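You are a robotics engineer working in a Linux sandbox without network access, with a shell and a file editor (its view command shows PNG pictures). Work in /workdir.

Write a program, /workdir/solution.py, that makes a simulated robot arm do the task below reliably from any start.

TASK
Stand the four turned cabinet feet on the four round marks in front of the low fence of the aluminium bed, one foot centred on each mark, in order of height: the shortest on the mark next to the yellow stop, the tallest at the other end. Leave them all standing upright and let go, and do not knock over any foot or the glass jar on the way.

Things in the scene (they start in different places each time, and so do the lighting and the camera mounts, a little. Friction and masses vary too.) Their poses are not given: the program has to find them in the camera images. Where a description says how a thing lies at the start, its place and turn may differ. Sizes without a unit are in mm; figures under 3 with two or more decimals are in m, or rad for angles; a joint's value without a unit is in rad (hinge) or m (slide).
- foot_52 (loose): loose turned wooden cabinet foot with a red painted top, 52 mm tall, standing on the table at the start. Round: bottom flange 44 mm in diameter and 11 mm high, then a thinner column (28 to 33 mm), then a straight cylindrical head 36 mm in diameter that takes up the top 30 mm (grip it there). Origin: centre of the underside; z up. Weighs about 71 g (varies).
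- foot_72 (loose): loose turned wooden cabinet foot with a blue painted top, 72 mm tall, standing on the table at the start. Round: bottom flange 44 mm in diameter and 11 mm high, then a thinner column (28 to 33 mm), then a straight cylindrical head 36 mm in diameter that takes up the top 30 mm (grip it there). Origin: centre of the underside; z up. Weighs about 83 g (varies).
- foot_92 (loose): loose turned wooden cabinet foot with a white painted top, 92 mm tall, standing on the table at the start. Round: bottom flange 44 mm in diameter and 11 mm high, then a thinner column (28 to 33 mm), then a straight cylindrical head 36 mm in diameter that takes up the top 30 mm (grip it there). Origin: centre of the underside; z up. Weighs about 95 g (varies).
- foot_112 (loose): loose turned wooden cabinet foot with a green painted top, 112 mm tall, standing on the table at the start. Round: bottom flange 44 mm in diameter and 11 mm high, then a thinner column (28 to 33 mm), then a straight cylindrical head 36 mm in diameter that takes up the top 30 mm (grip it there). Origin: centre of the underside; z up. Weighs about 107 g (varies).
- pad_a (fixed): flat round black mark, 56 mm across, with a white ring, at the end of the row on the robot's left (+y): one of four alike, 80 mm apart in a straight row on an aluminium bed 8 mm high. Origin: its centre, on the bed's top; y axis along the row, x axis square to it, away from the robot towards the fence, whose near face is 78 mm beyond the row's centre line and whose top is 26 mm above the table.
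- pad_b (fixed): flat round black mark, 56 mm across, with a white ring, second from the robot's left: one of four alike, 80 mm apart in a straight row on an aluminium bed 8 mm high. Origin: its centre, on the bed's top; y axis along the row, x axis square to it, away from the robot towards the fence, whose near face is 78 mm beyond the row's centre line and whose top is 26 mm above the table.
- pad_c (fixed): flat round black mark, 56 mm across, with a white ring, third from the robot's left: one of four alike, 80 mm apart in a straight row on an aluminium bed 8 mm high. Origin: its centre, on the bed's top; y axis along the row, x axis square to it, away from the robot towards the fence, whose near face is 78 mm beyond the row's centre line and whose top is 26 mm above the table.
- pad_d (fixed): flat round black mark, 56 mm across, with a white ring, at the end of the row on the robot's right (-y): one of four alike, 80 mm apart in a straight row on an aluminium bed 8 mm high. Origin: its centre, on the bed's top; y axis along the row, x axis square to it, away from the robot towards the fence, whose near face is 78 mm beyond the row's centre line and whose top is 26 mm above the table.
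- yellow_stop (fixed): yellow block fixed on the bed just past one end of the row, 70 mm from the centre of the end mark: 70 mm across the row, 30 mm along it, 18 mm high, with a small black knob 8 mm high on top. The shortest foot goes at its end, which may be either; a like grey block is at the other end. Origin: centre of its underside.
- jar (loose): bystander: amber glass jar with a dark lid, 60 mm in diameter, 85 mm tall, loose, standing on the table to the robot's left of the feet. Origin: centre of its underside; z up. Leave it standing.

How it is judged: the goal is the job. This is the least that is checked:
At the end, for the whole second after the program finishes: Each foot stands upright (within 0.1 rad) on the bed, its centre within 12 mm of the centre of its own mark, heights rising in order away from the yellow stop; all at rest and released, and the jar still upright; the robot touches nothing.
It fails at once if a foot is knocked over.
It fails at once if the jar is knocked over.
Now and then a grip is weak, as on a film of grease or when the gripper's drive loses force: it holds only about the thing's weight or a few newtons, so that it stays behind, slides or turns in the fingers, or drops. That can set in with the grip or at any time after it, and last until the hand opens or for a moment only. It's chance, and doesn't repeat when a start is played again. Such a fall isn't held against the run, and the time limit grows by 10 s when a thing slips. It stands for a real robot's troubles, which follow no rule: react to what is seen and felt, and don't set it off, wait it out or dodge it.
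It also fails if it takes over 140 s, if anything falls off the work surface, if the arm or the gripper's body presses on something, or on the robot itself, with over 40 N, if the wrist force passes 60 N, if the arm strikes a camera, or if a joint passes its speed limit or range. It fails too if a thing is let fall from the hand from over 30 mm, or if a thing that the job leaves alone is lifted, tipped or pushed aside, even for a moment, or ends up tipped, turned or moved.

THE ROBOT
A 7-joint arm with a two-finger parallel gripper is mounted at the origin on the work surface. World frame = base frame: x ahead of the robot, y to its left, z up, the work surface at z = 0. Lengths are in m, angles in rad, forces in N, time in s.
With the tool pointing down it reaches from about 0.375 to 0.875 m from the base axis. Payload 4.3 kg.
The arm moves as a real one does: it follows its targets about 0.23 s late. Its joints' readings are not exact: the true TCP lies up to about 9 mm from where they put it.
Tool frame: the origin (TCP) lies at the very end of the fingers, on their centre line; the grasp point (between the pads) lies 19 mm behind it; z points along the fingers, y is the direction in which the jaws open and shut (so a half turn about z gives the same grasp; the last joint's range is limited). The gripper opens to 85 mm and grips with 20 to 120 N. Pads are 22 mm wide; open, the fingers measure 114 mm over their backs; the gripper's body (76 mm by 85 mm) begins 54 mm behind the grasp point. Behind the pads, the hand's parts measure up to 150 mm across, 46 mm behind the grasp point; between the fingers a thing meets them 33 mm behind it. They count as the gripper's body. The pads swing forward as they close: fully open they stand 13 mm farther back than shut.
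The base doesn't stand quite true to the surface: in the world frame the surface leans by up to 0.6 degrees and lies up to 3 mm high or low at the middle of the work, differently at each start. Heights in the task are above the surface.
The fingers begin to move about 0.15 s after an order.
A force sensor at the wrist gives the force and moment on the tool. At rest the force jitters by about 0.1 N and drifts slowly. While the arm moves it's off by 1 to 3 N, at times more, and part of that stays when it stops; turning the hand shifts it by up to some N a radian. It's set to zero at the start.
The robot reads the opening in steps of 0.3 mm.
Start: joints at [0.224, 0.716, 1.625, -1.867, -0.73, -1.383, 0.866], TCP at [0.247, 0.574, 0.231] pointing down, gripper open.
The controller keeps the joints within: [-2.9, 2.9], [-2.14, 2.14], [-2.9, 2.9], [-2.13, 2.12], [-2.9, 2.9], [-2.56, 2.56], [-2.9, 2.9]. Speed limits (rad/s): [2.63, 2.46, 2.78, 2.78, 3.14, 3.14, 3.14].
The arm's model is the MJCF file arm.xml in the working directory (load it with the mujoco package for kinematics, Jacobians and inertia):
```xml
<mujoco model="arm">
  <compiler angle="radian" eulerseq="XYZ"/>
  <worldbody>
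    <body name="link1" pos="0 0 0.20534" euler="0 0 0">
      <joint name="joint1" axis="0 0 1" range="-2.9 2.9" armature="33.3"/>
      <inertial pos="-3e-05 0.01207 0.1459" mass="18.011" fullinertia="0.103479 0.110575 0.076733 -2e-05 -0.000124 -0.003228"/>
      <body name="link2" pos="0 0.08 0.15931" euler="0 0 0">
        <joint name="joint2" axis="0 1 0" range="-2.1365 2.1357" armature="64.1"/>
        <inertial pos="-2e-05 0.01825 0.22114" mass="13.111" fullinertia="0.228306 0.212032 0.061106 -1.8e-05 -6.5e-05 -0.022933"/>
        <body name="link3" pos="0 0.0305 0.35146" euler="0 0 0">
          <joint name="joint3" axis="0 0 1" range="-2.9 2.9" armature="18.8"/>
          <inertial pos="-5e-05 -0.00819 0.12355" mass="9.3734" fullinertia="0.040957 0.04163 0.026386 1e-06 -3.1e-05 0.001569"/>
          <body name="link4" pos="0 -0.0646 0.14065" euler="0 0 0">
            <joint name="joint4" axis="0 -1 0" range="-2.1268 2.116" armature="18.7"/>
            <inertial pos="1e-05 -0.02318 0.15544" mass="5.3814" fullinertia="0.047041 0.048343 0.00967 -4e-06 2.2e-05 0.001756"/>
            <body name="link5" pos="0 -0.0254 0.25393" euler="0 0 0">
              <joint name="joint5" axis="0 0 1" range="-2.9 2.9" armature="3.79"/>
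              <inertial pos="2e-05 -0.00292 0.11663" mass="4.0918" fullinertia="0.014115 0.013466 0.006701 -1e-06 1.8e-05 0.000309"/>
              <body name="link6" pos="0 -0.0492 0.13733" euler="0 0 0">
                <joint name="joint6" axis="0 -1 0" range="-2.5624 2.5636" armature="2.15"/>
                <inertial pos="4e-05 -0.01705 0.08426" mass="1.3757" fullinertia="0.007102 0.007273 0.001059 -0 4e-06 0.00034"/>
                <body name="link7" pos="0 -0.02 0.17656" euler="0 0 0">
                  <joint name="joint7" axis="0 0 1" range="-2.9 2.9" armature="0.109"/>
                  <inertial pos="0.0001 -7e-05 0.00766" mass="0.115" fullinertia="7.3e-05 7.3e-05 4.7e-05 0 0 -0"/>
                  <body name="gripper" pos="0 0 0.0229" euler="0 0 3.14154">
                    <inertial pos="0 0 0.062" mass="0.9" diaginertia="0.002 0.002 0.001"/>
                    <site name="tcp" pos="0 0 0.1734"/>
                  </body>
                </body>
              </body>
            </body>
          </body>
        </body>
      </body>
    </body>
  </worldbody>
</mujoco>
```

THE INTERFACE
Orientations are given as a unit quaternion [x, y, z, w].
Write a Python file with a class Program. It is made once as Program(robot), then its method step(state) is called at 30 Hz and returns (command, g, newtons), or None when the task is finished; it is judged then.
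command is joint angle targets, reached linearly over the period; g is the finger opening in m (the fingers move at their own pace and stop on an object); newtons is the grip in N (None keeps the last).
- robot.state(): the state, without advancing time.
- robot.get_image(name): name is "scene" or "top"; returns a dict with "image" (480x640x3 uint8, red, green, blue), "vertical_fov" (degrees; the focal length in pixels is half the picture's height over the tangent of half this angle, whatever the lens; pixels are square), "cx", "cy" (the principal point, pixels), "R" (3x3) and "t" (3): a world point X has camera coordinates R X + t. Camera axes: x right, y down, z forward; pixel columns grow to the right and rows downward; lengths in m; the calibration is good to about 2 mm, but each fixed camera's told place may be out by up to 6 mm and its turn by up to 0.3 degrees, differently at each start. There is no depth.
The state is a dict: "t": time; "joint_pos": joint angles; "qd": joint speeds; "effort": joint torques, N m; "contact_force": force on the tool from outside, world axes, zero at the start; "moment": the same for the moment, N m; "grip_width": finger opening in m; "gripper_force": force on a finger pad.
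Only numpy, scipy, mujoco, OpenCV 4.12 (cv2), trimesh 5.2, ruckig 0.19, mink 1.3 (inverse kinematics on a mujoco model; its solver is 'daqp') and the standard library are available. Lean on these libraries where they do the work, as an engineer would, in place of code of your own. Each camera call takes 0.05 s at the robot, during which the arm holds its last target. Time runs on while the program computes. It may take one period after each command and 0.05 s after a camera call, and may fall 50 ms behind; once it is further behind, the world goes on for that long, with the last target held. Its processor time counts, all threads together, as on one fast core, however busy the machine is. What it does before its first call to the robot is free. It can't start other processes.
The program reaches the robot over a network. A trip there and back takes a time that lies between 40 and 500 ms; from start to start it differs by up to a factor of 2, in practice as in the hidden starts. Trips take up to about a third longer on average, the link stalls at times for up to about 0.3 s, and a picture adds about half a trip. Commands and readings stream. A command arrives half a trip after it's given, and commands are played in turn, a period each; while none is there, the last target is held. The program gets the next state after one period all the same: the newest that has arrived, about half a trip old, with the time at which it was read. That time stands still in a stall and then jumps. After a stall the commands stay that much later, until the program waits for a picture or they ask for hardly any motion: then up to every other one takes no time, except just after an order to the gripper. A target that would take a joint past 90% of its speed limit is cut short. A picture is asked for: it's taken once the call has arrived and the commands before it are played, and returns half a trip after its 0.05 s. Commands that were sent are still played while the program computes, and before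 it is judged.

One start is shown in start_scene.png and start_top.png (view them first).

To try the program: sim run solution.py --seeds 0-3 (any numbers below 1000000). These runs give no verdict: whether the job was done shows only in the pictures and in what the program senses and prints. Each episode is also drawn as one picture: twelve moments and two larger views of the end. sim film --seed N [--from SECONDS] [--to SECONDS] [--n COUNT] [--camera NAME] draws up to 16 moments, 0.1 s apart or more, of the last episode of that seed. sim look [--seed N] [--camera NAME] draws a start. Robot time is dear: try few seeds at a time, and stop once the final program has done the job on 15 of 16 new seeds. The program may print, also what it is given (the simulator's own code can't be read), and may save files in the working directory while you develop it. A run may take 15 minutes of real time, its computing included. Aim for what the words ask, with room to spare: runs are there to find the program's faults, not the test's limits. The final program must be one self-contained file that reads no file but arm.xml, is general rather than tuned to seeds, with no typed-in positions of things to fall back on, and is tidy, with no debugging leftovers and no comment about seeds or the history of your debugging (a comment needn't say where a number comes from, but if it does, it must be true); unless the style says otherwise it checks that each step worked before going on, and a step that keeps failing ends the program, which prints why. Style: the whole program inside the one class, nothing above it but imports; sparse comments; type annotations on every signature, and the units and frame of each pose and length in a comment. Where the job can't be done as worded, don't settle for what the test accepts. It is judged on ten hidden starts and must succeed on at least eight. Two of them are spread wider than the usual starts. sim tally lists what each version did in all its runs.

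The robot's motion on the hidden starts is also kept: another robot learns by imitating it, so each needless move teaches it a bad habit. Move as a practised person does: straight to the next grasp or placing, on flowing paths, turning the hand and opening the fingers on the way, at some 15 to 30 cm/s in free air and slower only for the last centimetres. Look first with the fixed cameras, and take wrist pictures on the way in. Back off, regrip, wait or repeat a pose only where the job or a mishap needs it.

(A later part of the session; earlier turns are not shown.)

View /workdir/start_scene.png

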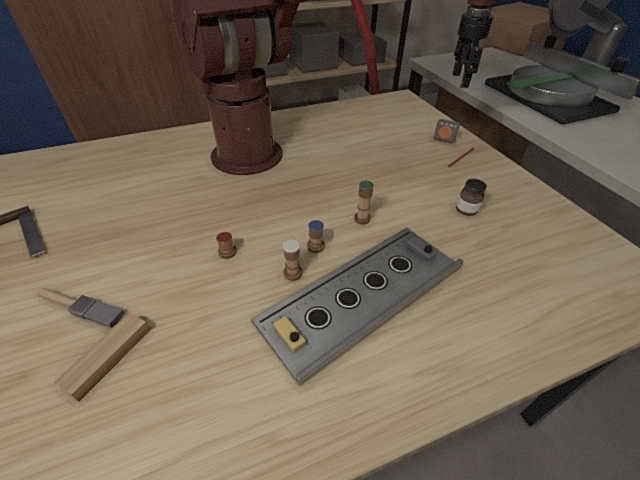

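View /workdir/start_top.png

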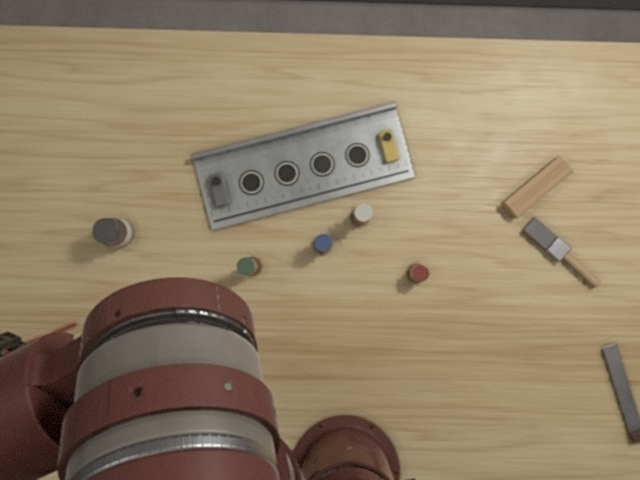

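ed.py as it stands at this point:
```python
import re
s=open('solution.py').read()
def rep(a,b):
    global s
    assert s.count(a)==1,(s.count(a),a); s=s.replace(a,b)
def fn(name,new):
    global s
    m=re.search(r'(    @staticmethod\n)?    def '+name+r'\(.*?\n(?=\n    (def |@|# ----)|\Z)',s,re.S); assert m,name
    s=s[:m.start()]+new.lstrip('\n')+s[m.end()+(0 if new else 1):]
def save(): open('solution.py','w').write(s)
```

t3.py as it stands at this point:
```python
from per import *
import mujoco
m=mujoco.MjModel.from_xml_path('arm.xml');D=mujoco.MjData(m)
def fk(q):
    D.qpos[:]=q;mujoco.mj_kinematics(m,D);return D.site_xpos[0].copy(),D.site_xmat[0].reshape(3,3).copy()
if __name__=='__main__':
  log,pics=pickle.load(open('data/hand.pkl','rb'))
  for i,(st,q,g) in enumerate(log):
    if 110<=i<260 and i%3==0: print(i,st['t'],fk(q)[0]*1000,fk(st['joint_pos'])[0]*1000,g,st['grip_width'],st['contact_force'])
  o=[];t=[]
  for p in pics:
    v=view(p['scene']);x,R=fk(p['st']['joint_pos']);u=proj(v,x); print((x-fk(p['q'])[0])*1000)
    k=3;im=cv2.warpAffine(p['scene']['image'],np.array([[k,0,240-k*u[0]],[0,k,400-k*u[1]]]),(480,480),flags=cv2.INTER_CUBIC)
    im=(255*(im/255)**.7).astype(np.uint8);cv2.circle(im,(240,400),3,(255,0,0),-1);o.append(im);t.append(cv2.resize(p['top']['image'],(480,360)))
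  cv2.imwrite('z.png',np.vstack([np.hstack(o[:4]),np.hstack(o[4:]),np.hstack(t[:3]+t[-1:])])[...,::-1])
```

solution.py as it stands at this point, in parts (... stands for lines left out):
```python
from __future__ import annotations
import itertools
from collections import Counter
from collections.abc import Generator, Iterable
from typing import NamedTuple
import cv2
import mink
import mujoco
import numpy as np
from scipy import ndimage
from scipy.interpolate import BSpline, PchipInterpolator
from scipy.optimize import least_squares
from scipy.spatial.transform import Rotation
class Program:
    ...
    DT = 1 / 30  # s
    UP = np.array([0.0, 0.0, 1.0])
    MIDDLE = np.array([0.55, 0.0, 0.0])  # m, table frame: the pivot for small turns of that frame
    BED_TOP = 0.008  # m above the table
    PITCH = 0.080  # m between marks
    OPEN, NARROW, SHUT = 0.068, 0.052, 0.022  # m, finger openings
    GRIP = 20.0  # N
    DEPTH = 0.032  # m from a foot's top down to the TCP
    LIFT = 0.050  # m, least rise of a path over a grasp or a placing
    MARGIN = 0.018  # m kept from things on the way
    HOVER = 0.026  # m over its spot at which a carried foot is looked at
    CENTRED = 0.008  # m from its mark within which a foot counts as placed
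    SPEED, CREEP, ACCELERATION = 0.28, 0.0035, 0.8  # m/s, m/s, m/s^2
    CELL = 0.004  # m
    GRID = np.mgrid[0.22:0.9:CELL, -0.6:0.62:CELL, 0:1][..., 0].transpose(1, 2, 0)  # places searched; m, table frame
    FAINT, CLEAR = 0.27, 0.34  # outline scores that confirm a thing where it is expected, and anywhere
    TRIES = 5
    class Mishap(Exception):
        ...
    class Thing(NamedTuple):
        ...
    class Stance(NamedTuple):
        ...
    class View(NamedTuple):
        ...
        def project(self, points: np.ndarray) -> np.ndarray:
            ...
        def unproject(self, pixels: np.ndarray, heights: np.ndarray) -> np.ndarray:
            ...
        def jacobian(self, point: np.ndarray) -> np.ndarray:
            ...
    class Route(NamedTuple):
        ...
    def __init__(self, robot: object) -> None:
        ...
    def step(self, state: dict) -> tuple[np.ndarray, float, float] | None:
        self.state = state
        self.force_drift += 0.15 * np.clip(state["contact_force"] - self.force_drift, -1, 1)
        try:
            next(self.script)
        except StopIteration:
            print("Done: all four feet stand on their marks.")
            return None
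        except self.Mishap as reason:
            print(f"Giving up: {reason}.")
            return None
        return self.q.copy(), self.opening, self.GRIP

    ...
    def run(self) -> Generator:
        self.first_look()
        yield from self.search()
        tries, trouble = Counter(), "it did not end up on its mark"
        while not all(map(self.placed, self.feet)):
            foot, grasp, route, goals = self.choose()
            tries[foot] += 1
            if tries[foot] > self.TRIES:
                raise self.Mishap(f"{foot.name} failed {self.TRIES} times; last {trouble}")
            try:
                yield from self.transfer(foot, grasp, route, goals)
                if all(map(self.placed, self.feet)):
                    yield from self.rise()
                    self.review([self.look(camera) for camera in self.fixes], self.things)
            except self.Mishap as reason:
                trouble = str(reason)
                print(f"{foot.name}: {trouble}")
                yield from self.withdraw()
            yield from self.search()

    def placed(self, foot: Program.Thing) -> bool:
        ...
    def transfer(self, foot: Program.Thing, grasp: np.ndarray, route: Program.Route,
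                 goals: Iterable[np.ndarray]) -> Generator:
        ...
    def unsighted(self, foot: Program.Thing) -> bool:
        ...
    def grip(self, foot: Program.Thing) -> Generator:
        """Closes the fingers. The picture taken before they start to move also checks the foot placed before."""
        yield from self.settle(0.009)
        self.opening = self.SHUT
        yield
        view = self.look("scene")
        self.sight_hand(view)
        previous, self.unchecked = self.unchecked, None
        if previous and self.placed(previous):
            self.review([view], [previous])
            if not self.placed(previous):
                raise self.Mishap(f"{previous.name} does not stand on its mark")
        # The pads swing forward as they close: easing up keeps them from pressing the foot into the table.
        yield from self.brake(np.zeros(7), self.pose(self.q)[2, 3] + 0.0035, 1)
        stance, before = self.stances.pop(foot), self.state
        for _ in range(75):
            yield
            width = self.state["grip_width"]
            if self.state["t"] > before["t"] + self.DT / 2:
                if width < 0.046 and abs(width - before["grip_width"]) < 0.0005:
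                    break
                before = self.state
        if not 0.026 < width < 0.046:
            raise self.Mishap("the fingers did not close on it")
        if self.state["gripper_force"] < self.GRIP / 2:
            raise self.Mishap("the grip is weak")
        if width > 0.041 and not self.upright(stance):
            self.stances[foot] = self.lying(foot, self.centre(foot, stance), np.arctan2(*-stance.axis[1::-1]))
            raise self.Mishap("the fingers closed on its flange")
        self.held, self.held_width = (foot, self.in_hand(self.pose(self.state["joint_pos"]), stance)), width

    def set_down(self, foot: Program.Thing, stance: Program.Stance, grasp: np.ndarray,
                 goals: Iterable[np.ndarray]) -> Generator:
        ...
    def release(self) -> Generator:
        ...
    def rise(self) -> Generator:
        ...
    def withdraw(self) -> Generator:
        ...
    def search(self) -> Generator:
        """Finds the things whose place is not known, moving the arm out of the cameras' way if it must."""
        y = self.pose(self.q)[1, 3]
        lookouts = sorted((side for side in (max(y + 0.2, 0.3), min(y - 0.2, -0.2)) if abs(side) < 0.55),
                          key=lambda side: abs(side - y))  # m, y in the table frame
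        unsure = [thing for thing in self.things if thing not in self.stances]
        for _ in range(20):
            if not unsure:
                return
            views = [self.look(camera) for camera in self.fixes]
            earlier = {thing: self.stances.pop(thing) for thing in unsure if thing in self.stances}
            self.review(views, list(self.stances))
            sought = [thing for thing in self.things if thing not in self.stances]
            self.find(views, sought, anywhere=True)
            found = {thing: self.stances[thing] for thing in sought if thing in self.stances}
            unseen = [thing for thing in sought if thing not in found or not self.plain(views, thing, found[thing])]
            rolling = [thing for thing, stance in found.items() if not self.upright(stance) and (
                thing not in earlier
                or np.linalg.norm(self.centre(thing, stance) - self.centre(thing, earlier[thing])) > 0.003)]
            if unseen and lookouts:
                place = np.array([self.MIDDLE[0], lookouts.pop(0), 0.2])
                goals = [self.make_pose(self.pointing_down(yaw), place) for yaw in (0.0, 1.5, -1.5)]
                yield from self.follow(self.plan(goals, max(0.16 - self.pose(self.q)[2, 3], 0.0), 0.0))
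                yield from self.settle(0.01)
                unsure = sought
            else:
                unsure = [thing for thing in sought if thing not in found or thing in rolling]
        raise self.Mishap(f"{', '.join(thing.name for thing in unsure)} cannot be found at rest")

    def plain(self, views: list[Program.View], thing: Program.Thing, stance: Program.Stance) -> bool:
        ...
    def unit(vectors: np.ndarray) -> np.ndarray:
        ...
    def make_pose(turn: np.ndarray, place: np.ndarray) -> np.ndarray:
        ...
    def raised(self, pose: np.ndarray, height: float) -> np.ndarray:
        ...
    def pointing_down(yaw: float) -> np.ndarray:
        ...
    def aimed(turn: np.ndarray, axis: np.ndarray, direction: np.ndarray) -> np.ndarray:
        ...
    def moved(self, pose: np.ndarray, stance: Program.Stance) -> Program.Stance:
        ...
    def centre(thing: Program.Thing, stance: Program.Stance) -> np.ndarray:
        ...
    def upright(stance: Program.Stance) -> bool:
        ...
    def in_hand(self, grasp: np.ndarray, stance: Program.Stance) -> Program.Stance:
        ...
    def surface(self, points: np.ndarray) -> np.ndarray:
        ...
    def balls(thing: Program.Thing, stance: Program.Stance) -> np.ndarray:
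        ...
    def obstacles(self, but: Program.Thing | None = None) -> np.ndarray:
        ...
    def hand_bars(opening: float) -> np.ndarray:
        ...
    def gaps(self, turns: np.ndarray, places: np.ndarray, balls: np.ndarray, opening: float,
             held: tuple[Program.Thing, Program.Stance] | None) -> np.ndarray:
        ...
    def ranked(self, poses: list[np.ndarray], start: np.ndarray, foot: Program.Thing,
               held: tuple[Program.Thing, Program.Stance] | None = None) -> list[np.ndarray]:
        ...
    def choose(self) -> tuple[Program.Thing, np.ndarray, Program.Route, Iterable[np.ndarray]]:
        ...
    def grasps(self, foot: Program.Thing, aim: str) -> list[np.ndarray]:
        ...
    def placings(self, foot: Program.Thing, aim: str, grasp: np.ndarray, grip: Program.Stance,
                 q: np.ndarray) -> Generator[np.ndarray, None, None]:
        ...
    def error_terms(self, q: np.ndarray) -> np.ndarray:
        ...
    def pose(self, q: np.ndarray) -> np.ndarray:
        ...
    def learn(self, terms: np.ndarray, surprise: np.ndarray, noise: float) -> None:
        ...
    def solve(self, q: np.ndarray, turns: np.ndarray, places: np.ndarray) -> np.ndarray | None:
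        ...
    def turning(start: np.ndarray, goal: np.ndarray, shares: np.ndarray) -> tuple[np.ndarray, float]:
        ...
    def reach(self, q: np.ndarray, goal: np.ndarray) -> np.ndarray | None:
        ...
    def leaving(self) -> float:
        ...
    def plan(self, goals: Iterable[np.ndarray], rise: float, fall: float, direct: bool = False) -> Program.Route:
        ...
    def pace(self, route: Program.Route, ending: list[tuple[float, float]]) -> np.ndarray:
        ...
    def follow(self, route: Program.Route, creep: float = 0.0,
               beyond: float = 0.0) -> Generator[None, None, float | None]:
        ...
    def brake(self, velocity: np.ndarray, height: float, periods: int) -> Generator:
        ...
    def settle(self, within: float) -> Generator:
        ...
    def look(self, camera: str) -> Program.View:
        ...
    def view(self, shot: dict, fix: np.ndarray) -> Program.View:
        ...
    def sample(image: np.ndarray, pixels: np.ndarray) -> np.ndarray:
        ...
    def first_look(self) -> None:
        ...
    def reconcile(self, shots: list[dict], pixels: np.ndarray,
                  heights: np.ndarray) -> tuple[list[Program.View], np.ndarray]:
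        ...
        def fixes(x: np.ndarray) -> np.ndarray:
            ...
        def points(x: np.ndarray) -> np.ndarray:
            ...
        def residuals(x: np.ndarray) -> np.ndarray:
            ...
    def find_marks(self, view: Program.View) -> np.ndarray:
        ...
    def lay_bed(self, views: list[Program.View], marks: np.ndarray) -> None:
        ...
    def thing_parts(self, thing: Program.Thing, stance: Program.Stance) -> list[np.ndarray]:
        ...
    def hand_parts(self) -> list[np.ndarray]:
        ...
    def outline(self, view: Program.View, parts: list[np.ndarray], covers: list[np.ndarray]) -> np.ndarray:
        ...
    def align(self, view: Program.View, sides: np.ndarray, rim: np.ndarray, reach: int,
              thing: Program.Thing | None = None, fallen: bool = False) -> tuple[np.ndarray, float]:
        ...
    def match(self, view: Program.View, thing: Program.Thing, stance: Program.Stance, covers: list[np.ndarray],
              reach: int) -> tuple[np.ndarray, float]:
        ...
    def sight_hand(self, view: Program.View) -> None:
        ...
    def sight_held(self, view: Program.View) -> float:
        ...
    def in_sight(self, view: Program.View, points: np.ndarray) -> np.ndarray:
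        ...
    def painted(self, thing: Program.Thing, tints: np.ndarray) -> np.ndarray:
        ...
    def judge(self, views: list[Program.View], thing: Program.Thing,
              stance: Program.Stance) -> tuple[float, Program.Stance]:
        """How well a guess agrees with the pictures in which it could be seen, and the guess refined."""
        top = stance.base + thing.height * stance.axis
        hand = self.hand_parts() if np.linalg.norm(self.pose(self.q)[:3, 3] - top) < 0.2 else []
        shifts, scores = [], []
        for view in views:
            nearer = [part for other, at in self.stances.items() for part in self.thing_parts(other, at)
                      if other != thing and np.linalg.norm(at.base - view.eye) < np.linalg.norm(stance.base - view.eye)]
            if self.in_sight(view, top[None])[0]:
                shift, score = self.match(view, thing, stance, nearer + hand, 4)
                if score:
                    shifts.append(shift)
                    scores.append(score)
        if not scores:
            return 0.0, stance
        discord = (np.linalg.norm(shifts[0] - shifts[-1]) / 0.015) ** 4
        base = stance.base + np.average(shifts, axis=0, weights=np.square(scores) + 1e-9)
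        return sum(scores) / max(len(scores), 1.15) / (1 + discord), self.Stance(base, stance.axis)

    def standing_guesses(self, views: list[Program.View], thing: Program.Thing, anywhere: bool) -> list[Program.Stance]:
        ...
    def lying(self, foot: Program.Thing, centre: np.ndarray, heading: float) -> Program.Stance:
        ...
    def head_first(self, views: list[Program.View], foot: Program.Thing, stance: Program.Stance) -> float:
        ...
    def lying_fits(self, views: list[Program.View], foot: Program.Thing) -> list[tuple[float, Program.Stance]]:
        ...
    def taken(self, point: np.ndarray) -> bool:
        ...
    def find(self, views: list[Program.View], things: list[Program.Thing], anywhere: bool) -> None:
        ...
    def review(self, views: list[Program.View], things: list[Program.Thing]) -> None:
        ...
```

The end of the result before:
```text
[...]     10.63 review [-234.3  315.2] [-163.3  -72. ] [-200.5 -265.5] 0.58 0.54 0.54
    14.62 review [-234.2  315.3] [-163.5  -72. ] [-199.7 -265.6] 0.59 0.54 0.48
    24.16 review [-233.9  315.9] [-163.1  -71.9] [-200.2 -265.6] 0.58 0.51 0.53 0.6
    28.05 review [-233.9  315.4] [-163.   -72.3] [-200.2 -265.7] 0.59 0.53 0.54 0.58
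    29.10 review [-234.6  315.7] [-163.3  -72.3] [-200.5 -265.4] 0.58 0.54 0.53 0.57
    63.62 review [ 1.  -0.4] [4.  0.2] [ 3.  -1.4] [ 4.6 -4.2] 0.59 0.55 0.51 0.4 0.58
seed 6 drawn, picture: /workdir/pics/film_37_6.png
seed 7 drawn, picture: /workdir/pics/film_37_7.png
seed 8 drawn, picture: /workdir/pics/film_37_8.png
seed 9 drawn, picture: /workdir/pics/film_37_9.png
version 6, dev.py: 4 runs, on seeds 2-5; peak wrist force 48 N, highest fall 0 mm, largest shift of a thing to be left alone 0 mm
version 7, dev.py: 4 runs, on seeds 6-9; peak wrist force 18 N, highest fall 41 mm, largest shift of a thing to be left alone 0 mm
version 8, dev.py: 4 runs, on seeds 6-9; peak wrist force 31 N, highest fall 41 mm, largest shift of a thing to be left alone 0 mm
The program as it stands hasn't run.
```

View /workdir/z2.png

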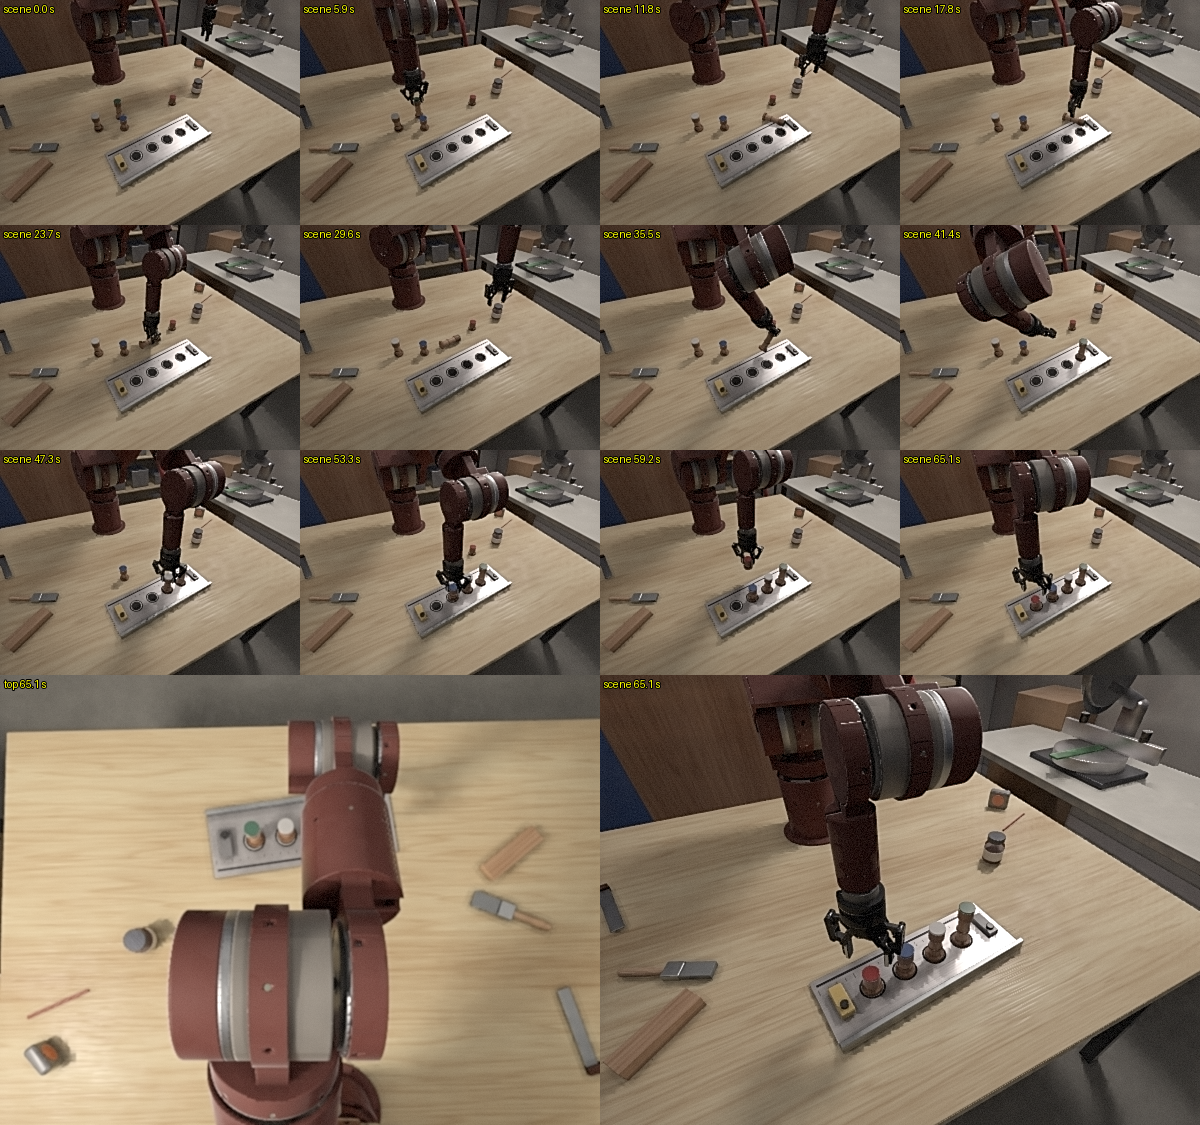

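```bash
cd /workdir; python - <<'E'
from ed import *
rep("for camera in self.fixes], self.things)","for camera in self.fixes], self.feet)")
rep("self.review(views, list(self.stances))","self.review(views, [foot for foot in self.feet if foot in self.stances])")
rep("        hand = self.hand_parts() if np.linalg.norm(self.pose(self.q)[:3, 3] - top) < 0.2 else []\n        shifts, scores = [], []\n","        hand, shifts, scores = self.hand_parts(), [], []\n")
rep('''            if not self.placed(previous):
''','''            if previous not in self.stances:
''')
rep('''            print("Done: all four feet stand on their marks.")''','''            print("Done. Off centre:", ", ".join(f"{f.name} {1000 * self.off_centre(f):.1f} mm" for f in self.feet))''')
fn('placed','''
    def off_centre(self, foot: Program.Thing) -> float:
        return float(np.linalg.norm((self.stances[foot].base - self.marks[foot])[:2]))

    def placed(self, foot: Program.Thing) -> bool:
        return foot in self.stances and self.upright(self.stances[foot]) and self.off_centre(foot) < self.CENTRED
''')
save()
import pickle,cv2,numpy as np
from t3 import fk
log,_,_=pickle.load(open('keep/d8.pkl','rb')); t,i=np.unique([l[0]['t'] for l in log],return_index=True); p=np.array([fk(log[k][0]['joint_pos'])[0] for k in i]); w=np.array([log[k][0]['grip_width'] for k in i])
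T=np.arange(0,29,.05); p=np.array([np.interp(T,t,x) for x in p.T]).T; v=np.linalg.norm(np.gradient(p,.05,axis=0),axis=1)
im=np.full((420,1800,3),255,np.uint8)
for k in range(30): cv2.line(im,(k*60,0),(k*60,400),(225,)*3)
for k in range(5): cv2.line(im,(0,400-k*120),(1800,400-k*120),(225,)*3)
for y,c in((v,(0,0,255)),(p[:,2],(255,0,0)),(np.interp(T,t,w),(0,150,0))): cv2.polylines(im,[np.c_[T*60,400-y*1200].astype(np.int32)],False,c,2)
cv2.imwrite('z.png',im)
E
sed -n 1,600p solution.py; awk 'length>120{print FILENAME":"FNR": "length}' solution.py
```

View /workdir/z.png

```text
from __future__ import annotations

import itertools
from collections import Counter
from collections.abc import Generator, Iterable
from typing import NamedTuple

import cv2
import mink
import mujoco
import numpy as np
from scipy import ndimage
from scipy.interpolate import BSpline, PchipInterpolator
from scipy.optimize import least_squares
from scipy.spatial.transform import Rotation


class Program:
    """Stands the four cabinet feet on their marks, tallest first.

    Lengths are in m, angles in rad, forces in N. Unless a comment says otherwise, points and poses are in the table
    frame: the base frame as the two cameras agree on it, with the table top at z = 0. A pose is the 4x4 matrix of the
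    tool frame. The error of the arm's kinematics in the table frame is estimated from pictures and touch on the way.
    """

    DT = 1 / 30  # s
    UP = np.array([0.0, 0.0, 1.0])
    MIDDLE = np.array([0.55, 0.0, 0.0])  # m, table frame: the pivot for small turns of that frame
    BED_TOP = 0.008  # m above the table
    PITCH = 0.080  # m between marks
    OPEN, NARROW, SHUT = 0.068, 0.052, 0.022  # m, finger openings
    GRIP = 20.0  # N
    DEPTH = 0.032  # m from a foot's top down to the TCP
    LIFT = 0.050  # m, least rise of a path over a grasp or a placing
    MARGIN = 0.018  # m kept from things on the way
    HOVER = 0.026  # m over its spot at which a carried foot is looked at
    CENTRED = 0.008  # m from its mark within which a foot counts as placed
    SPEED, CREEP, ACCELERATION = 0.28, 0.0035, 0.8  # m/s, m/s, m/s^2
    CELL = 0.004  # m
    GRID = np.mgrid[0.22:0.9:CELL, -0.6:0.62:CELL, 0:1][..., 0].transpose(1, 2, 0)  # places searched; m, table frame
    FAINT, CLEAR = 0.27, 0.34  # outline scores that confirm a thing where it is expected, and anywhere
    TRIES = 5

    class Mishap(Exception):
        """A step did not work."""

    class Thing(NamedTuple):
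        name: str
        height: float  # m
        profile: tuple[tuple[float, float, float], ...]  # cylinders (from, to, radius) along its own axis, m
        paint: tuple[float, float]  # colour of its top: log(red / green), log(green / blue)

    class Stance(NamedTuple):
        base: np.ndarray  # centre of a thing's underside, m, table frame
        axis: np.ndarray  # unit vector from there to its top, table frame

    class View(NamedTuple):
        matrix: np.ndarray  # 3x4, from the table frame (m) to pixels
        eye: np.ndarray  # m, table frame
        image: np.ndarray
        smooth: np.ndarray  # the image, blurred a little and raised off zero
        tint: np.ndarray  # log(red / green), log(green / blue)

        def project(self, points: np.ndarray) -> np.ndarray:
            rays = points.reshape(-1, 3) @ self.matrix[:, :3].T + self.matrix[:, 3]
            return (rays[:, :2] / rays[:, 2:]).reshape(*points.shape[:-1], 2)

        def unproject(self, pixels: np.ndarray, heights: np.ndarray) -> np.ndarray:
            rays = np.c_[pixels, np.ones(len(pixels))] @ np.linalg.inv(self.matrix[:, :3]).T
            return self.eye + rays * ((heights - self.eye[2]) / rays[:, 2])[:, None]

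        def jacobian(self, point: np.ndarray) -> np.ndarray:
            return (self.project(point + 1e-3 * np.eye(3)) - self.project(point)).T / 1e-3

    class Route(NamedTuple):
        points: np.ndarray  # TCP (m, table frame), and the hand's turn so far as an arc length (m)
        joints: np.ndarray  # rad

    def __init__(self, robot: object) -> None:
        cv2.setNumThreads(1)
        self.robot = robot
        self.model = mujoco.MjModel.from_xml_path("arm.xml")
        self.model.jnt_range[4:6] = (-2.0, 2.0), (-2.5, -0.15)  # keeps the wrist from straightening or flipping over
        self.arm = mink.Configuration(self.model)
        self.tool_task = mink.FrameTask("tcp", "site", position_cost=1.0, orientation_cost=0.5)
        self.elbow_task = mink.PostureTask(self.model, cost=0.02 * np.eye(7)[2])
        self.limits = [mink.ConfigurationLimit(self.model, gain=0.3, min_distance_from_limits=0.03)]

        paints = {0.052: (0.75, 0.0), 0.072: (-0.25, -0.4), 0.092: (0.04, 0.06), 0.112: (-0.25, 0.17)}  # by height, m
        self.feet = [self.Thing(f"foot_{h * 1000:.0f}", h,
                                ((0.0, 0.011, 0.022), (0.011, h - 0.03, 0.0145), (h - 0.03, h, 0.018)), paint)
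                     for h, paint in paints.items()]
        self.jar = self.Thing("jar", 0.085, ((0.0, 0.053, 0.03), (0.053, 0.07, 0.022), (0.07, 0.085, 0.0255)), (0, 0))
        self.things = [*self.feet, self.jar]

        self.stances: dict[Program.Thing, Program.Stance] = {}
        self.marks: dict[Program.Thing, np.ndarray] = {}  # m, table frame
        self.bed = np.eye(4)  # m, table frame: origin on the table under the row's middle, y along the row
        self.held: tuple[Program.Thing, Program.Stance] | None = None  # this stance is in the tool frame
        self.held_width = 0.0  # m
        self.unchecked: Program.Thing | None = None  # a foot let go and not looked at since
        self.last_spot = np.zeros(3)  # where the foot last handled stood; m, table frame
        self.clear_height = 0.0  # m above the table at which the TCP is clear of that foot
        self.fixes = {"top": np.zeros(6), "scene": np.zeros(6)}  # each camera's shift (m) and turn (rad), table frame
        self.eyes: dict[str, np.ndarray] = {}  # the cameras' places, m, table frame
        # The arm's errors: shift (m) and turn (rad) of the base in the table frame, then joint offsets (rad).
        self.errors = np.zeros(13)
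        self.covariance = np.diag(np.repeat([0.004, 0.005, 0.003], [3, 3, 7]) ** 2)
        self.force_drift = np.zeros(3)  # N
        self.opening = 0.085  # m, as ordered
        self.spread = self.OPEN  # m, the opening chosen for coming to the present foot and leaving it
        self.state = robot.state()
        self.q = np.array(self.state["joint_pos"])
        self.script = self.run()

    def step(self, state: dict) -> tuple[np.ndarray, float, float] | None:
        self.state = state
        self.force_drift += 0.15 * np.clip(state["contact_force"] - self.force_drift, -1, 1)
        try:
            next(self.script)
        except StopIteration:
            print("Done. Off centre:", ", ".join(f"{f.name} {1000 * self.off_centre(f):.1f} mm" for f in self.feet))
            return None
        except self.Mishap as reason:
            print(f"Giving up: {reason}.")
            return None
        return self.q.copy(), self.opening, self.GRIP

    # ---- The job ----

    def run(self) -> Generator:
        self.first_look()
        yield from self.search()
        tries, trouble = Counter(), "it did not end up on its mark"
        while not all(map(self.placed, self.feet)):
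            foot, grasp, route, goals = self.choose()
            tries[foot] += 1
            if tries[foot] > self.TRIES:
                raise self.Mishap(f"{foot.name} failed {self.TRIES} times; last {trouble}")
            try:
                yield from self.transfer(foot, grasp, route, goals)
                if all(map(self.placed, self.feet)):
                    yield from self.rise()
                    self.review([self.look(camera) for camera in self.fixes], self.feet)
            except self.Mishap as reason:
                trouble = str(reason)
                print(f"{foot.name}: {trouble}")
                yield from self.withdraw()
            yield from self.search()

    def off_centre(self, foot: Program.Thing) -> float:
        return float(np.linalg.norm((self.stances[foot].base - self.marks[foot])[:2]))

    def placed(self, foot: Program.Thing) -> bool:
        return foot in self.stances and self.upright(self.stances[foot]) and self.off_centre(foot) < self.CENTRED

    def transfer(self, foot: Program.Thing, grasp: np.ndarray, route: Program.Route,
                 goals: Iterable[np.ndarray]) -> Generator:
        self.opening, stance = self.spread, self.stances[foot]
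        yield from self.follow(route)
        if self.unsighted(foot):
            yield from self.settle(0.01)
            self.sight_hand(self.look("scene"))
            yield from self.follow(self.plan([grasp], 0.0, 0.03, direct=True))
        self.last_spot, self.clear_height = stance.base, grasp[2, 3] + self.LIFT
        yield from self.grip(foot)
        yield from self.set_down(foot, stance, grasp, goals)
        yield from self.release()

    def unsighted(self, foot: Program.Thing) -> bool:
        """Whether the arm's error is unknown in the posture for this foot, so that the hand is sighted over it first."""
        return not (self.errors.any() and self.upright(self.stances[foot]))

    def grip(self, foot: Program.Thing) -> Generator:
        """Closes the fingers. The picture taken before they start to move also checks the foot placed before."""
        yield from self.settle(0.009)
        self.opening = self.SHUT
        yield
        view = self.look("scene")
        self.sight_hand(view)
        previous, self.unchecked = self.unchecked, None
        if previous and self.placed(previous):
            self.review([view], [previous])
            if previous not in self.stances:
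                raise self.Mishap(f"{previous.name} does not stand on its mark")
        # The pads swing forward as they close: easing up keeps them from pressing the foot into the table.
        yield from self.brake(np.zeros(7), self.pose(self.q)[2, 3] + 0.0035, 1)
        stance, before = self.stances.pop(foot), self.state
        for _ in range(75):
            yield
            width = self.state["grip_width"]
            if self.state["t"] > before["t"] + self.DT / 2:
                if width < 0.046 and abs(width - before["grip_width"]) < 0.0005:
                    break
                before = self.state
        if not 0.026 < width < 0.046:
            raise self.Mishap("the fingers did not close on it")
        if self.state["gripper_force"] < self.GRIP / 2:
            raise self.Mishap("the grip is weak")
        if width > 0.041 and not self.upright(stance):
            self.stances[foot] = self.lying(foot, self.centre(foot, stance), np.arctan2(*-stance.axis[1::-1]))
            raise self.Mishap("the fingers closed on its flange")
        self.held, self.held_width = (foot, self.in_hand(self.pose(self.state["joint_pos"]), stance)), width

    def set_down(self, foot: Program.Thing, stance: Program.Stance, grasp: np.ndarray,
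                 goals: Iterable[np.ndarray]) -> Generator:
        """Carries the foot from its stance to over a goal, looks how it hangs, and lowers it until it touches."""
        grasp_joints = self.state["joint_pos"]
        route = self.plan((self.raised(goal, self.HOVER) for goal in goals), self.LIFT, self.LIFT - self.HOVER)
        goal = self.raised(self.pose(route.joints[-1]), -self.HOVER)
        target = self.moved(goal, self.in_hand(grasp, stance))
        yield from self.follow(route)
        yield from self.settle(0.01)

        view = self.look("scene")
        self.sight_hand(view)
        self.held = foot, self.in_hand(self.pose(grasp_joints), stance)  # anew, with the arm's error better known
        slid = self.sight_held(view)
        base, axis = self.held[1]  # tool frame
        turn = self.aimed(goal[:3, :3], axis, target.axis)
        route = self.plan([self.make_pose(turn, target.base - turn @ base)], 0.0, 0.015, direct=True)
        terms = (self.error_terms(route.joints[-1]) - self.error_terms(grasp_joints))[2:]
        doubt = 0.0005 + 1.5 * np.sqrt(terms @ self.covariance @ terms.T).item()  # m, in the height of the touch
        usual = self.upright(stance) and not slid
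        touch = yield from self.follow(route, creep=doubt + (0 if usual else 0.004), beyond=doubt + slid + 0.008)
        if usual and touch is not None and abs(route.points[-1, 2] - touch) < doubt + 0.004:
            self.learn(terms, route.points[-1, 2:3] - touch, 0.0015)
        if self.upright(target):
            self.stances[foot] = target
        self.unchecked, self.last_spot, self.clear_height = foot, target.base, route.points[-1, 2] + self.LIFT

    def release(self) -> Generator:
        self.held, self.opening = None, self.spread
        for _ in range(60):
            if self.state["grip_width"] > max(self.held_width, 0.036) + 0.004:
                return
            yield
        raise self.Mishap("the fingers did not open")

    def rise(self) -> Generator:
        yield from self.follow(self.plan([self.raised(self.pose(self.q), 0.07)], 0.0, 0.0, direct=True))
        yield from self.settle(0.01)

    def withdraw(self) -> Generator:
        """After a mishap: puts down whatever is still in the hand, and leaves the hand open and at rest."""
        if self.held:
            pose = self.pose(self.q)
            rims = np.concatenate(self.thing_parts(self.held[0], self.moved(pose, self.held[1])))
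            drop = (rims[:, 2] - self.surface(rims)).min()  # m
            if drop > 0.003:
                route = self.plan([self.raised(pose, -drop)], 0.0, 0.0, direct=True)
                yield from self.follow(route, creep=0.01, beyond=0.015)
            yield from self.release()
            yield from self.rise()
        yield from self.release()
        yield from self.settle(0.005)

    def search(self) -> Generator:
        """Finds the things whose place is not known, moving the arm out of the cameras' way if it must."""
        y = self.pose(self.q)[1, 3]
        lookouts = sorted((side for side in (max(y + 0.2, 0.3), min(y - 0.2, -0.2)) if abs(side) < 0.55),
                          key=lambda side: abs(side - y))  # m, y in the table frame
        unsure = [thing for thing in self.things if thing not in self.stances]
        for _ in range(20):
            if not unsure:
                return
            views = [self.look(camera) for camera in self.fixes]
            earlier = {thing: self.stances.pop(thing) for thing in unsure if thing in self.stances}
            self.review(views, [foot for foot in self.feet if foot in self.stances])
            sought = [thing for thing in self.things if thing not in self.stances]
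            self.find(views, sought, anywhere=True)
            found = {thing: self.stances[thing] for thing in sought if thing in self.stances}
            unseen = [thing for thing in sought if thing not in found or not self.plain(views, thing, found[thing])]
            rolling = [thing for thing, stance in found.items() if not self.upright(stance) and (
                thing not in earlier
                or np.linalg.norm(self.centre(thing, stance) - self.centre(thing, earlier[thing])) > 0.003)]
            if unseen and lookouts:
                place = np.array([self.MIDDLE[0], lookouts.pop(0), 0.2])
                goals = [self.make_pose(self.pointing_down(yaw), place) for yaw in (0.0, 1.5, -1.5)]
                yield from self.follow(self.plan(goals, max(0.16 - self.pose(self.q)[2, 3], 0.0), 0.0))
< truncated lines 281-376 >
...   flat = np.sqrt((y - y0 - along * dy) ** 2 + (z - z0 - along * dz) ** 2) - radius
        distance = np.sqrt((np.maximum(flat, 0) ** 2 + np.maximum(x - half, 0) ** 2).min(-1))
        if held:
            foot, (base, axis) = held
            spine = base + np.clip((local - base) @ axis, 0.011, foot.height - 0.011)[..., None] * axis
            distance = np.minimum(distance, np.linalg.norm(local - spine, axis=-1) - foot.profile[0][2])
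        return (distance - balls[:, 3]).reshape(len(places), -1, 5).min(-1)

    # ---- Choosing grasps and placings ----

    def ranked(self, poses: list[np.ndarray], start: np.ndarray, foot: Program.Thing,
               held: tuple[Program.Thing, Program.Stance] | None = None) -> list[np.ndarray]:
        """The free poses, best first: roomy, little to turn, and with the scene camera looking between the jaws."""
        turns, places = np.array(poses)[:, :3, :3], np.array(poses)[:, :3, 3]
        room = self.gaps(turns, places, self.obstacles(but=foot), self.spread, held).min(1)
        turning = Rotation.from_matrix(turns @ start[:3, :3].T).magnitude()
        sight = self.unit(places[0] - self.eyes["scene"])
        hiding = (np.maximum(np.abs(turns[:, :2, 1] @ self.unit(sight[:2])) - 0.5, 0)
                  + 3 * np.maximum(turns[:, :, 2] @ sight - 0.85, 0))
        twisted = turns[:, 1, 1] + 1  # nought with the last joint near the middle of its range
        cost = 80 * np.maximum(0.02 - room, 0) + 0.2 * turning + 2 * hiding + 0.3 * twisted
        return [poses[i] for i in np.argsort(cost) if room[i] > 0.002]

    def choose(self) -> tuple[Program.Thing, np.ndarray, Program.Route, Iterable[np.ndarray]]:
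        """The next foot, the pose to grasp it in, the way there, and the poses to set it down in, best first.

        A fallen foot goes first, then one that stands amiss on the bed, then the tallest. If none can be stood on its
        mark, one is stood on a free spot or, failing that, laid there so that it can be stood up.
        """
        astray = sorted((foot for foot in self.feet if not self.placed(foot)), key=lambda foot: (
            self.upright(self.stances[foot]), -self.surface(self.stances[foot].base), -foot.height))
        fallen = [foot for foot in astray if not self.upright(self.stances[foot])]
        standing = astray[len(fallen):]
        on_bed = [foot for foot in fallen if self.surface(self.balls(foot, self.stances[foot])[:, :3]).any()]
        options = (fallen, "mark"), (fallen, "spot"), (on_bed, "lay"), (standing, "mark"), (fallen, "lay"), (standing, "spot")
        for foot, aim in ((foot, aim) for feet, aim in options for foot in feet):
            short = self.DEPTH + 0.015 if self.unsighted(foot) else 0.0  # m above the grasp at which the way ends
            for spread in (self.OPEN, self.NARROW):
                self.spread = spread
                for grasp in self.ranked(self.grasps(foot, aim), self.pose(self.q), foot):
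                    try:
                        route = self.plan([self.raised(grasp, short)], self.leaving(), max(self.LIFT - short, 0.02))
                    except self.Mishap:
                        continue
                    if (q := self.reach(route.joints[-1], grasp)) is not None:
                        goals = self.placings(foot, aim, grasp, self.in_hand(grasp, self.stances[foot]), q)
                        if (best := next(goals, None)) is not None:
                            return foot, grasp, route, itertools.chain([best], goals)
        raise self.Mishap(f"no grasp on {astray[0].name} is free and within reach")

    def grasps(self, foot: Program.Thing, aim: str) -> list[np.ndarray]:
        base, axis = stance = self.stances[foot]
        if self.upright(stance):
            place = base + (foot.height - self.DEPTH) * self.UP
            return [self.make_pose(self.pointing_down(yaw), place) for yaw in np.radians(np.arange(-180, 180, 10))]
        # With the hand leaning over the head's end, a quarter turn about the jaws stands the foot up.
        head, middle = foot.height - 0.014, max(foot.height / 2, 0.033)  # m along the foot
        holds = itertools.product((head, middle), (0, -20, 20)) if aim == "lay" else ((head, a) for a in (25, 40, 55))
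        jaws, poses = self.unit(np.cross(self.UP, axis)), []
        for (along, degrees), side in itertools.product(holds, (jaws, -jaws)):
            fingers = Rotation.from_rotvec(degrees * jaws, degrees=True).apply(-self.UP)
            turn = np.c_[np.cross(side, fingers), side, fingers]
            poses.append(self.make_pose(turn, base + along * axis + 0.008 * fingers))
        return poses

    def placings(self, foot: Program.Thing, aim: str, grasp: np.ndarray, grip: Program.Stance,
                 q: np.ndarray) -> Generator[np.ndarray, None, None]:
        """Poses, within reach from joints `q`, that set down a foot held as `grip` (tool frame)."""
        spots = [self.marks[foot]]
        if aim != "mark":
            row = np.linspace((-0.16, -0.3, 0), (-0.16, 0.3, 0), 13) @ self.bed[:3, :3].T + self.bed[:3, 3]
            room = np.linalg.norm(row[:, None] - self.obstacles(but=foot)[:, :3], axis=2).min(1)
            spots = row[np.argsort(0.2 * np.abs(row[:, 1] - 0.05) - np.minimum(room, 0.14))[:2]]
        targets = [self.Stance(spot, self.UP) for spot in spots]
        if aim == "lay":
            targets = [self.lying(foot, spot, heading) for spot in spots for heading in (1.7, -1.7)]
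        spins = Rotation.from_rotvec(np.outer([0] if aim == "lay" else np.arange(0, 360, 10), self.UP), degrees=True)
        for base, axis in targets:
            facing = np.arctan2(*axis[1::-1]) - np.arctan2(*(grasp[:3, :3] @ grip.axis)[1::-1]) if aim == "lay" else 0.0
            turn = self.aimed(Rotation.from_rotvec(facing * self.UP).as_matrix() @ grasp[:3, :3], grip.axis, axis)
            poses = [self.make_pose(spun, base - spun @ grip.base) for spun in spins.as_matrix() @ turn]
            for pose in self.ranked(poses, grasp, foot, (foot, grip)):
                if self.reach(q, self.raised(pose, -0.02)) is not None:
                    yield pose

    # ---- Kinematics and its errors ----

    def error_terms(self, q: np.ndarray) -> np.ndarray:
        """3x13 matrix from the arm's errors to the displacement of the TCP."""
        self.arm.update(q)
        jacobian = np.zeros((3, 7))
        mujoco.mj_jacSite(self.model, self.arm.data, jacobian, None, 0)
        return np.c_[np.eye(3), np.cross(np.eye(3), self.arm.data.site_xpos[0] - self.MIDDLE).T, jacobian]

    def pose(self, q: np.ndarray) -> np.ndarray:
        offset = self.error_terms(q) @ self.errors
        return self.make_pose(self.arm.data.site_xmat[0].reshape(3, 3), self.arm.data.site_xpos[0] + offset)

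    def learn(self, terms: np.ndarray, surprise: np.ndarray, noise: float) -> None:
        """Kalman update of the arm's errors."""
        spread = terms @ self.covariance @ terms.T + noise ** 2 * np.eye(len(terms))
        gain = self.covariance @ terms.T @ np.linalg.inv(spread)
        self.errors = self.errors + gain @ surprise
        self.covariance = self.covariance - gain @ terms @ self.covariance

    def solve(self, q: np.ndarray, turns: np.ndarray, places: np.ndarray) -> np.ndarray | None:
        """Joint angles along a path, drawing the elbow upright; None if the arm cannot follow it."""
        joints = [q]
        for turn, place, step in zip(turns[1:], places[1:], np.linalg.norm(np.diff(places, axis=0), axis=1)):
            target = self.make_pose(turn, place - self.error_terms(q) @ self.errors)  # base frame
            self.tool_task.set_target(mink.SE3.from_matrix(target))
            self.elbow_task.set_target(q - np.clip(q * min(12 * step, 1), -3.5 * step, 3.5 * step))
            for _ in range(8):
                change = mink.solve_ik(self.arm, [self.tool_task, self.elbow_task], 1.0, "daqp", damping=1e-5,
                                       limits=self.limits)
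                self.arm.integrate_inplace(change, 1.0)
                miss = np.abs(self.tool_task.compute_error(self.arm)).max()
                if miss < 2e-4:
                    break
                self.elbow_task.set_target(self.arm.q)
            links = self.arm.data.xpos[3:7]
            near_camera = any(np.linalg.norm(links - eye, axis=1).min() < 0.2 for eye in self.eyes.values())
            if miss > 0.002 or near_camera or links[:, 2].min() < 0.14:
                return None
            q = self.arm.q
            joints.append(q)
        return np.array(joints)

    @staticmethod
    def turning(start: np.ndarray, goal: np.ndarray, shares: np.ndarray) -> tuple[np.ndarray, float]:
        """Orientations at the given shares of the way between two poses, and the whole angle."""
        vector = Rotation.from_matrix(goal[:3, :3] @ start[:3, :3].T).as_rotvec()
        return Rotation.from_rotvec(np.outer(shares, vector)).as_matrix() @ start[:3, :3], np.linalg.norm(vector)

    def reach(self, q: np.ndarray, goal: np.ndarray) -> np.ndarray | None:
        start = self.pose(q)
        turns, _ = self.turning(start, goal, np.linspace(0, 1, 10))
        joints = self.solve(q, turns, np.linspace(start[:3, 3], goal[:3, 3], 10))
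        return None if joints is None else joints[-1]

    # ---- Motion ----

    def leaving(self) -> float:
        """How far the empty hand must rise to be clear of the foot it last handled."""
        return float(np.clip(self.clear_height - self.pose(self.q)[2, 3], 0, self.LIFT))

    def plan(self, goals: Iterable[np.ndarray], rise: float, fall: float, direct: bool = False) -> Program.Route:
        """The shortest clear arch to the first goal that has one; it leaves and arrives vertically.

        `rise` and `fall` are its least heights over its two ends. A direct route is a short one, not checked for room.
        """
        start, balls = self.pose(self.q), self.obstacles()
        basis = BSpline(np.r_[0, 0, np.linspace(0, 1, 6), 1, 1], np.eye(7), 2)(np.linspace(0, 1, 61))
        shares = basis @ [0, 0, 0, 0.5, 1, 1, 1]
        extras, bows = ((0,), (0,)) if direct else ((0, 0.03, 0.06, 0.09, 0.12, 0.17), (0, 0.05, -0.05, 0.1, -0.1))
        first, last, bow = np.array(list(itertools.product(extras, extras, bows))).T[..., None]
        for goal in goals:
            a, b = start[:3, 3], goal[:3, 3]
            turns, angle = self.turning(start, goal, shares)
            over_a, over_b = a + (rise + first) * self.UP, b + (fall + last) * self.UP
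            middle = (over_a + over_b) / 2 + bow * self.unit(np.cross(b - a, self.UP))
            knots = np.broadcast_arrays(a, a + 0.4 * rise * self.UP, over_a, middle, over_b, b + 0.4 * fall * self.UP, b)
            arches = basis @ np.stack(knots, axis=1)
            for places in arches[np.argsort(np.linalg.norm(np.diff(arches, axis=1), axis=2).sum(1))]:
                gaps = self.gaps(turns[::2], places[::2], balls, max(self.opening, 0.036), self.held)
                if direct or (gaps > np.minimum(self.MARGIN, gaps[[0, -1]].min(0) - 0.004)).all():
                    joints = self.solve(self.q, turns, places)
                    if joints is not None:
                        return self.Route(np.c_[places, 0.22 * angle * shares], joints)
                    break
        raise self.Mishap("there is no clear way within reach")

    def pace(self, route: Program.Route, ending: list[tuple[float, float]]) -> np.ndarray:
        """Joint targets, one to a period. `ending` limits the speed (m/s) by the distance still to go (m)."""
        keep = np.r_[True, np.linalg.norm(np.diff(route.points, axis=0), axis=1) > 1e-6]
        chords, joints = np.diff(route.points[keep], axis=0), route.joints[keep]
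        steps = np.linalg.norm(chords, axis=1)
        gone = np.r_[0, steps.cumsum()]
        bends = 2 * np.linalg.norm(np.diff(self.unit(chords), axis=0), axis=1) / (steps[1:] + steps[:-1])
        gearing = np.abs(np.diff(joints, axis=0)).max(1) / steps
        s = np.linspace(0, gone[-1], 400)
        caps = np.min([np.interp(s[-1] - s, *zip(*ending)), 0.05 + 5 * s,
                       np.sqrt(self.ACCELERATION / np.interp(s, gone[1:-1], bends + 1e-6)),
                       1.5 / np.interp(s, gone[1:] - steps / 2, gearing + 1e-6)], axis=0)
        caps[[0, -1]] = 0
        speeds = np.sqrt((caps ** 2 + 2 * self.ACCELERATION * np.abs(s - s[:, None])).min(1))
        times = np.r_[0, (2 * s[1] / (speeds[1:] + speeds[:-1])).cumsum()]
        ticks = np.interp(np.arange(-self.DT, times[-1] + 3 * self.DT, self.DT), times, s)
        return PchipInterpolator(gone, joints)(ndimage.uniform_filter1d(ticks, 5, mode="nearest"))

    def follow(self, route: Program.Route, creep: float = 0.0,
               beyond: float = 0.0) -> Generator[None, None, float | None]:
        """Moves along a route, watching the grip and the wrist force.

        To set a load down, goes slowly from `creep` above the end to at most `beyond` below it, and lets go at the
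        touch; returns the height of the TCP then, if a touch is felt.
        """
        ending = [(0.0, 0.03), (0.042, self.SPEED)]
        if creep:
            below = route.points[-1] - np.outer(np.linspace(0, beyond, 4), (0, 0, 1, 0))
            joints = self.solve(route.joints[-1], np.array([self.pose(route.joints[-1])[:3, :3]] * 4), below[:, :3])
            if joints is None:
                raise self.Mishap("the spot is out of reach")
            route = self.Route(np.r_[route.points, below], np.r_[route.joints, joints])
            ending = [(beyond, self.CREEP), (beyond + creep, 2.2 * self.CREEP), (beyond + creep + 0.04, self.SPEED)]
        targets = self.pace(route, ending)
        for q in (*targets, *[targets[-1]] * (8 if creep else 0)):
            velocity, self.q, read = q - self.q, q, self.state["t"]
            yield
            while creep and self.state["t"] == read:
                yield
            here = self.pose(self.state["joint_pos"])[:3, 3]
            push, lead = self.state["contact_force"] - self.force_drift, self.pose(q)[:3, 3] - here
            if self.held and self.state["grip_width"] < min(self.held_width, 0.036) - 0.003:
                self.held, self.opening = None, self.spread
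                yield from self.brake(velocity, max(here[2] + 0.015, self.pose(q)[2, 3]), 8)
                raise self.Mishap("it slipped out of the fingers")
            if creep and push[2] > 2.5:
                self.opening = self.spread
                yield from self.brake(0 * velocity, here[2] + 0.003, 1)
                return here[2]
            if np.linalg.norm(lead) > 0.005 and push @ self.unit(lead) < -15:
                yield from self.brake((self.state["joint_pos"] - q) / 2, here[2] + 0.005, 8)
                raise self.Mishap("the hand met something on its way")
        return None
solution.py:171: 121
solution.py:410: 126
solution.py:537: 121
solution.py:629: 121
solution.py:774: 126
solution.py:908: 123
solution.py:932: 123
```

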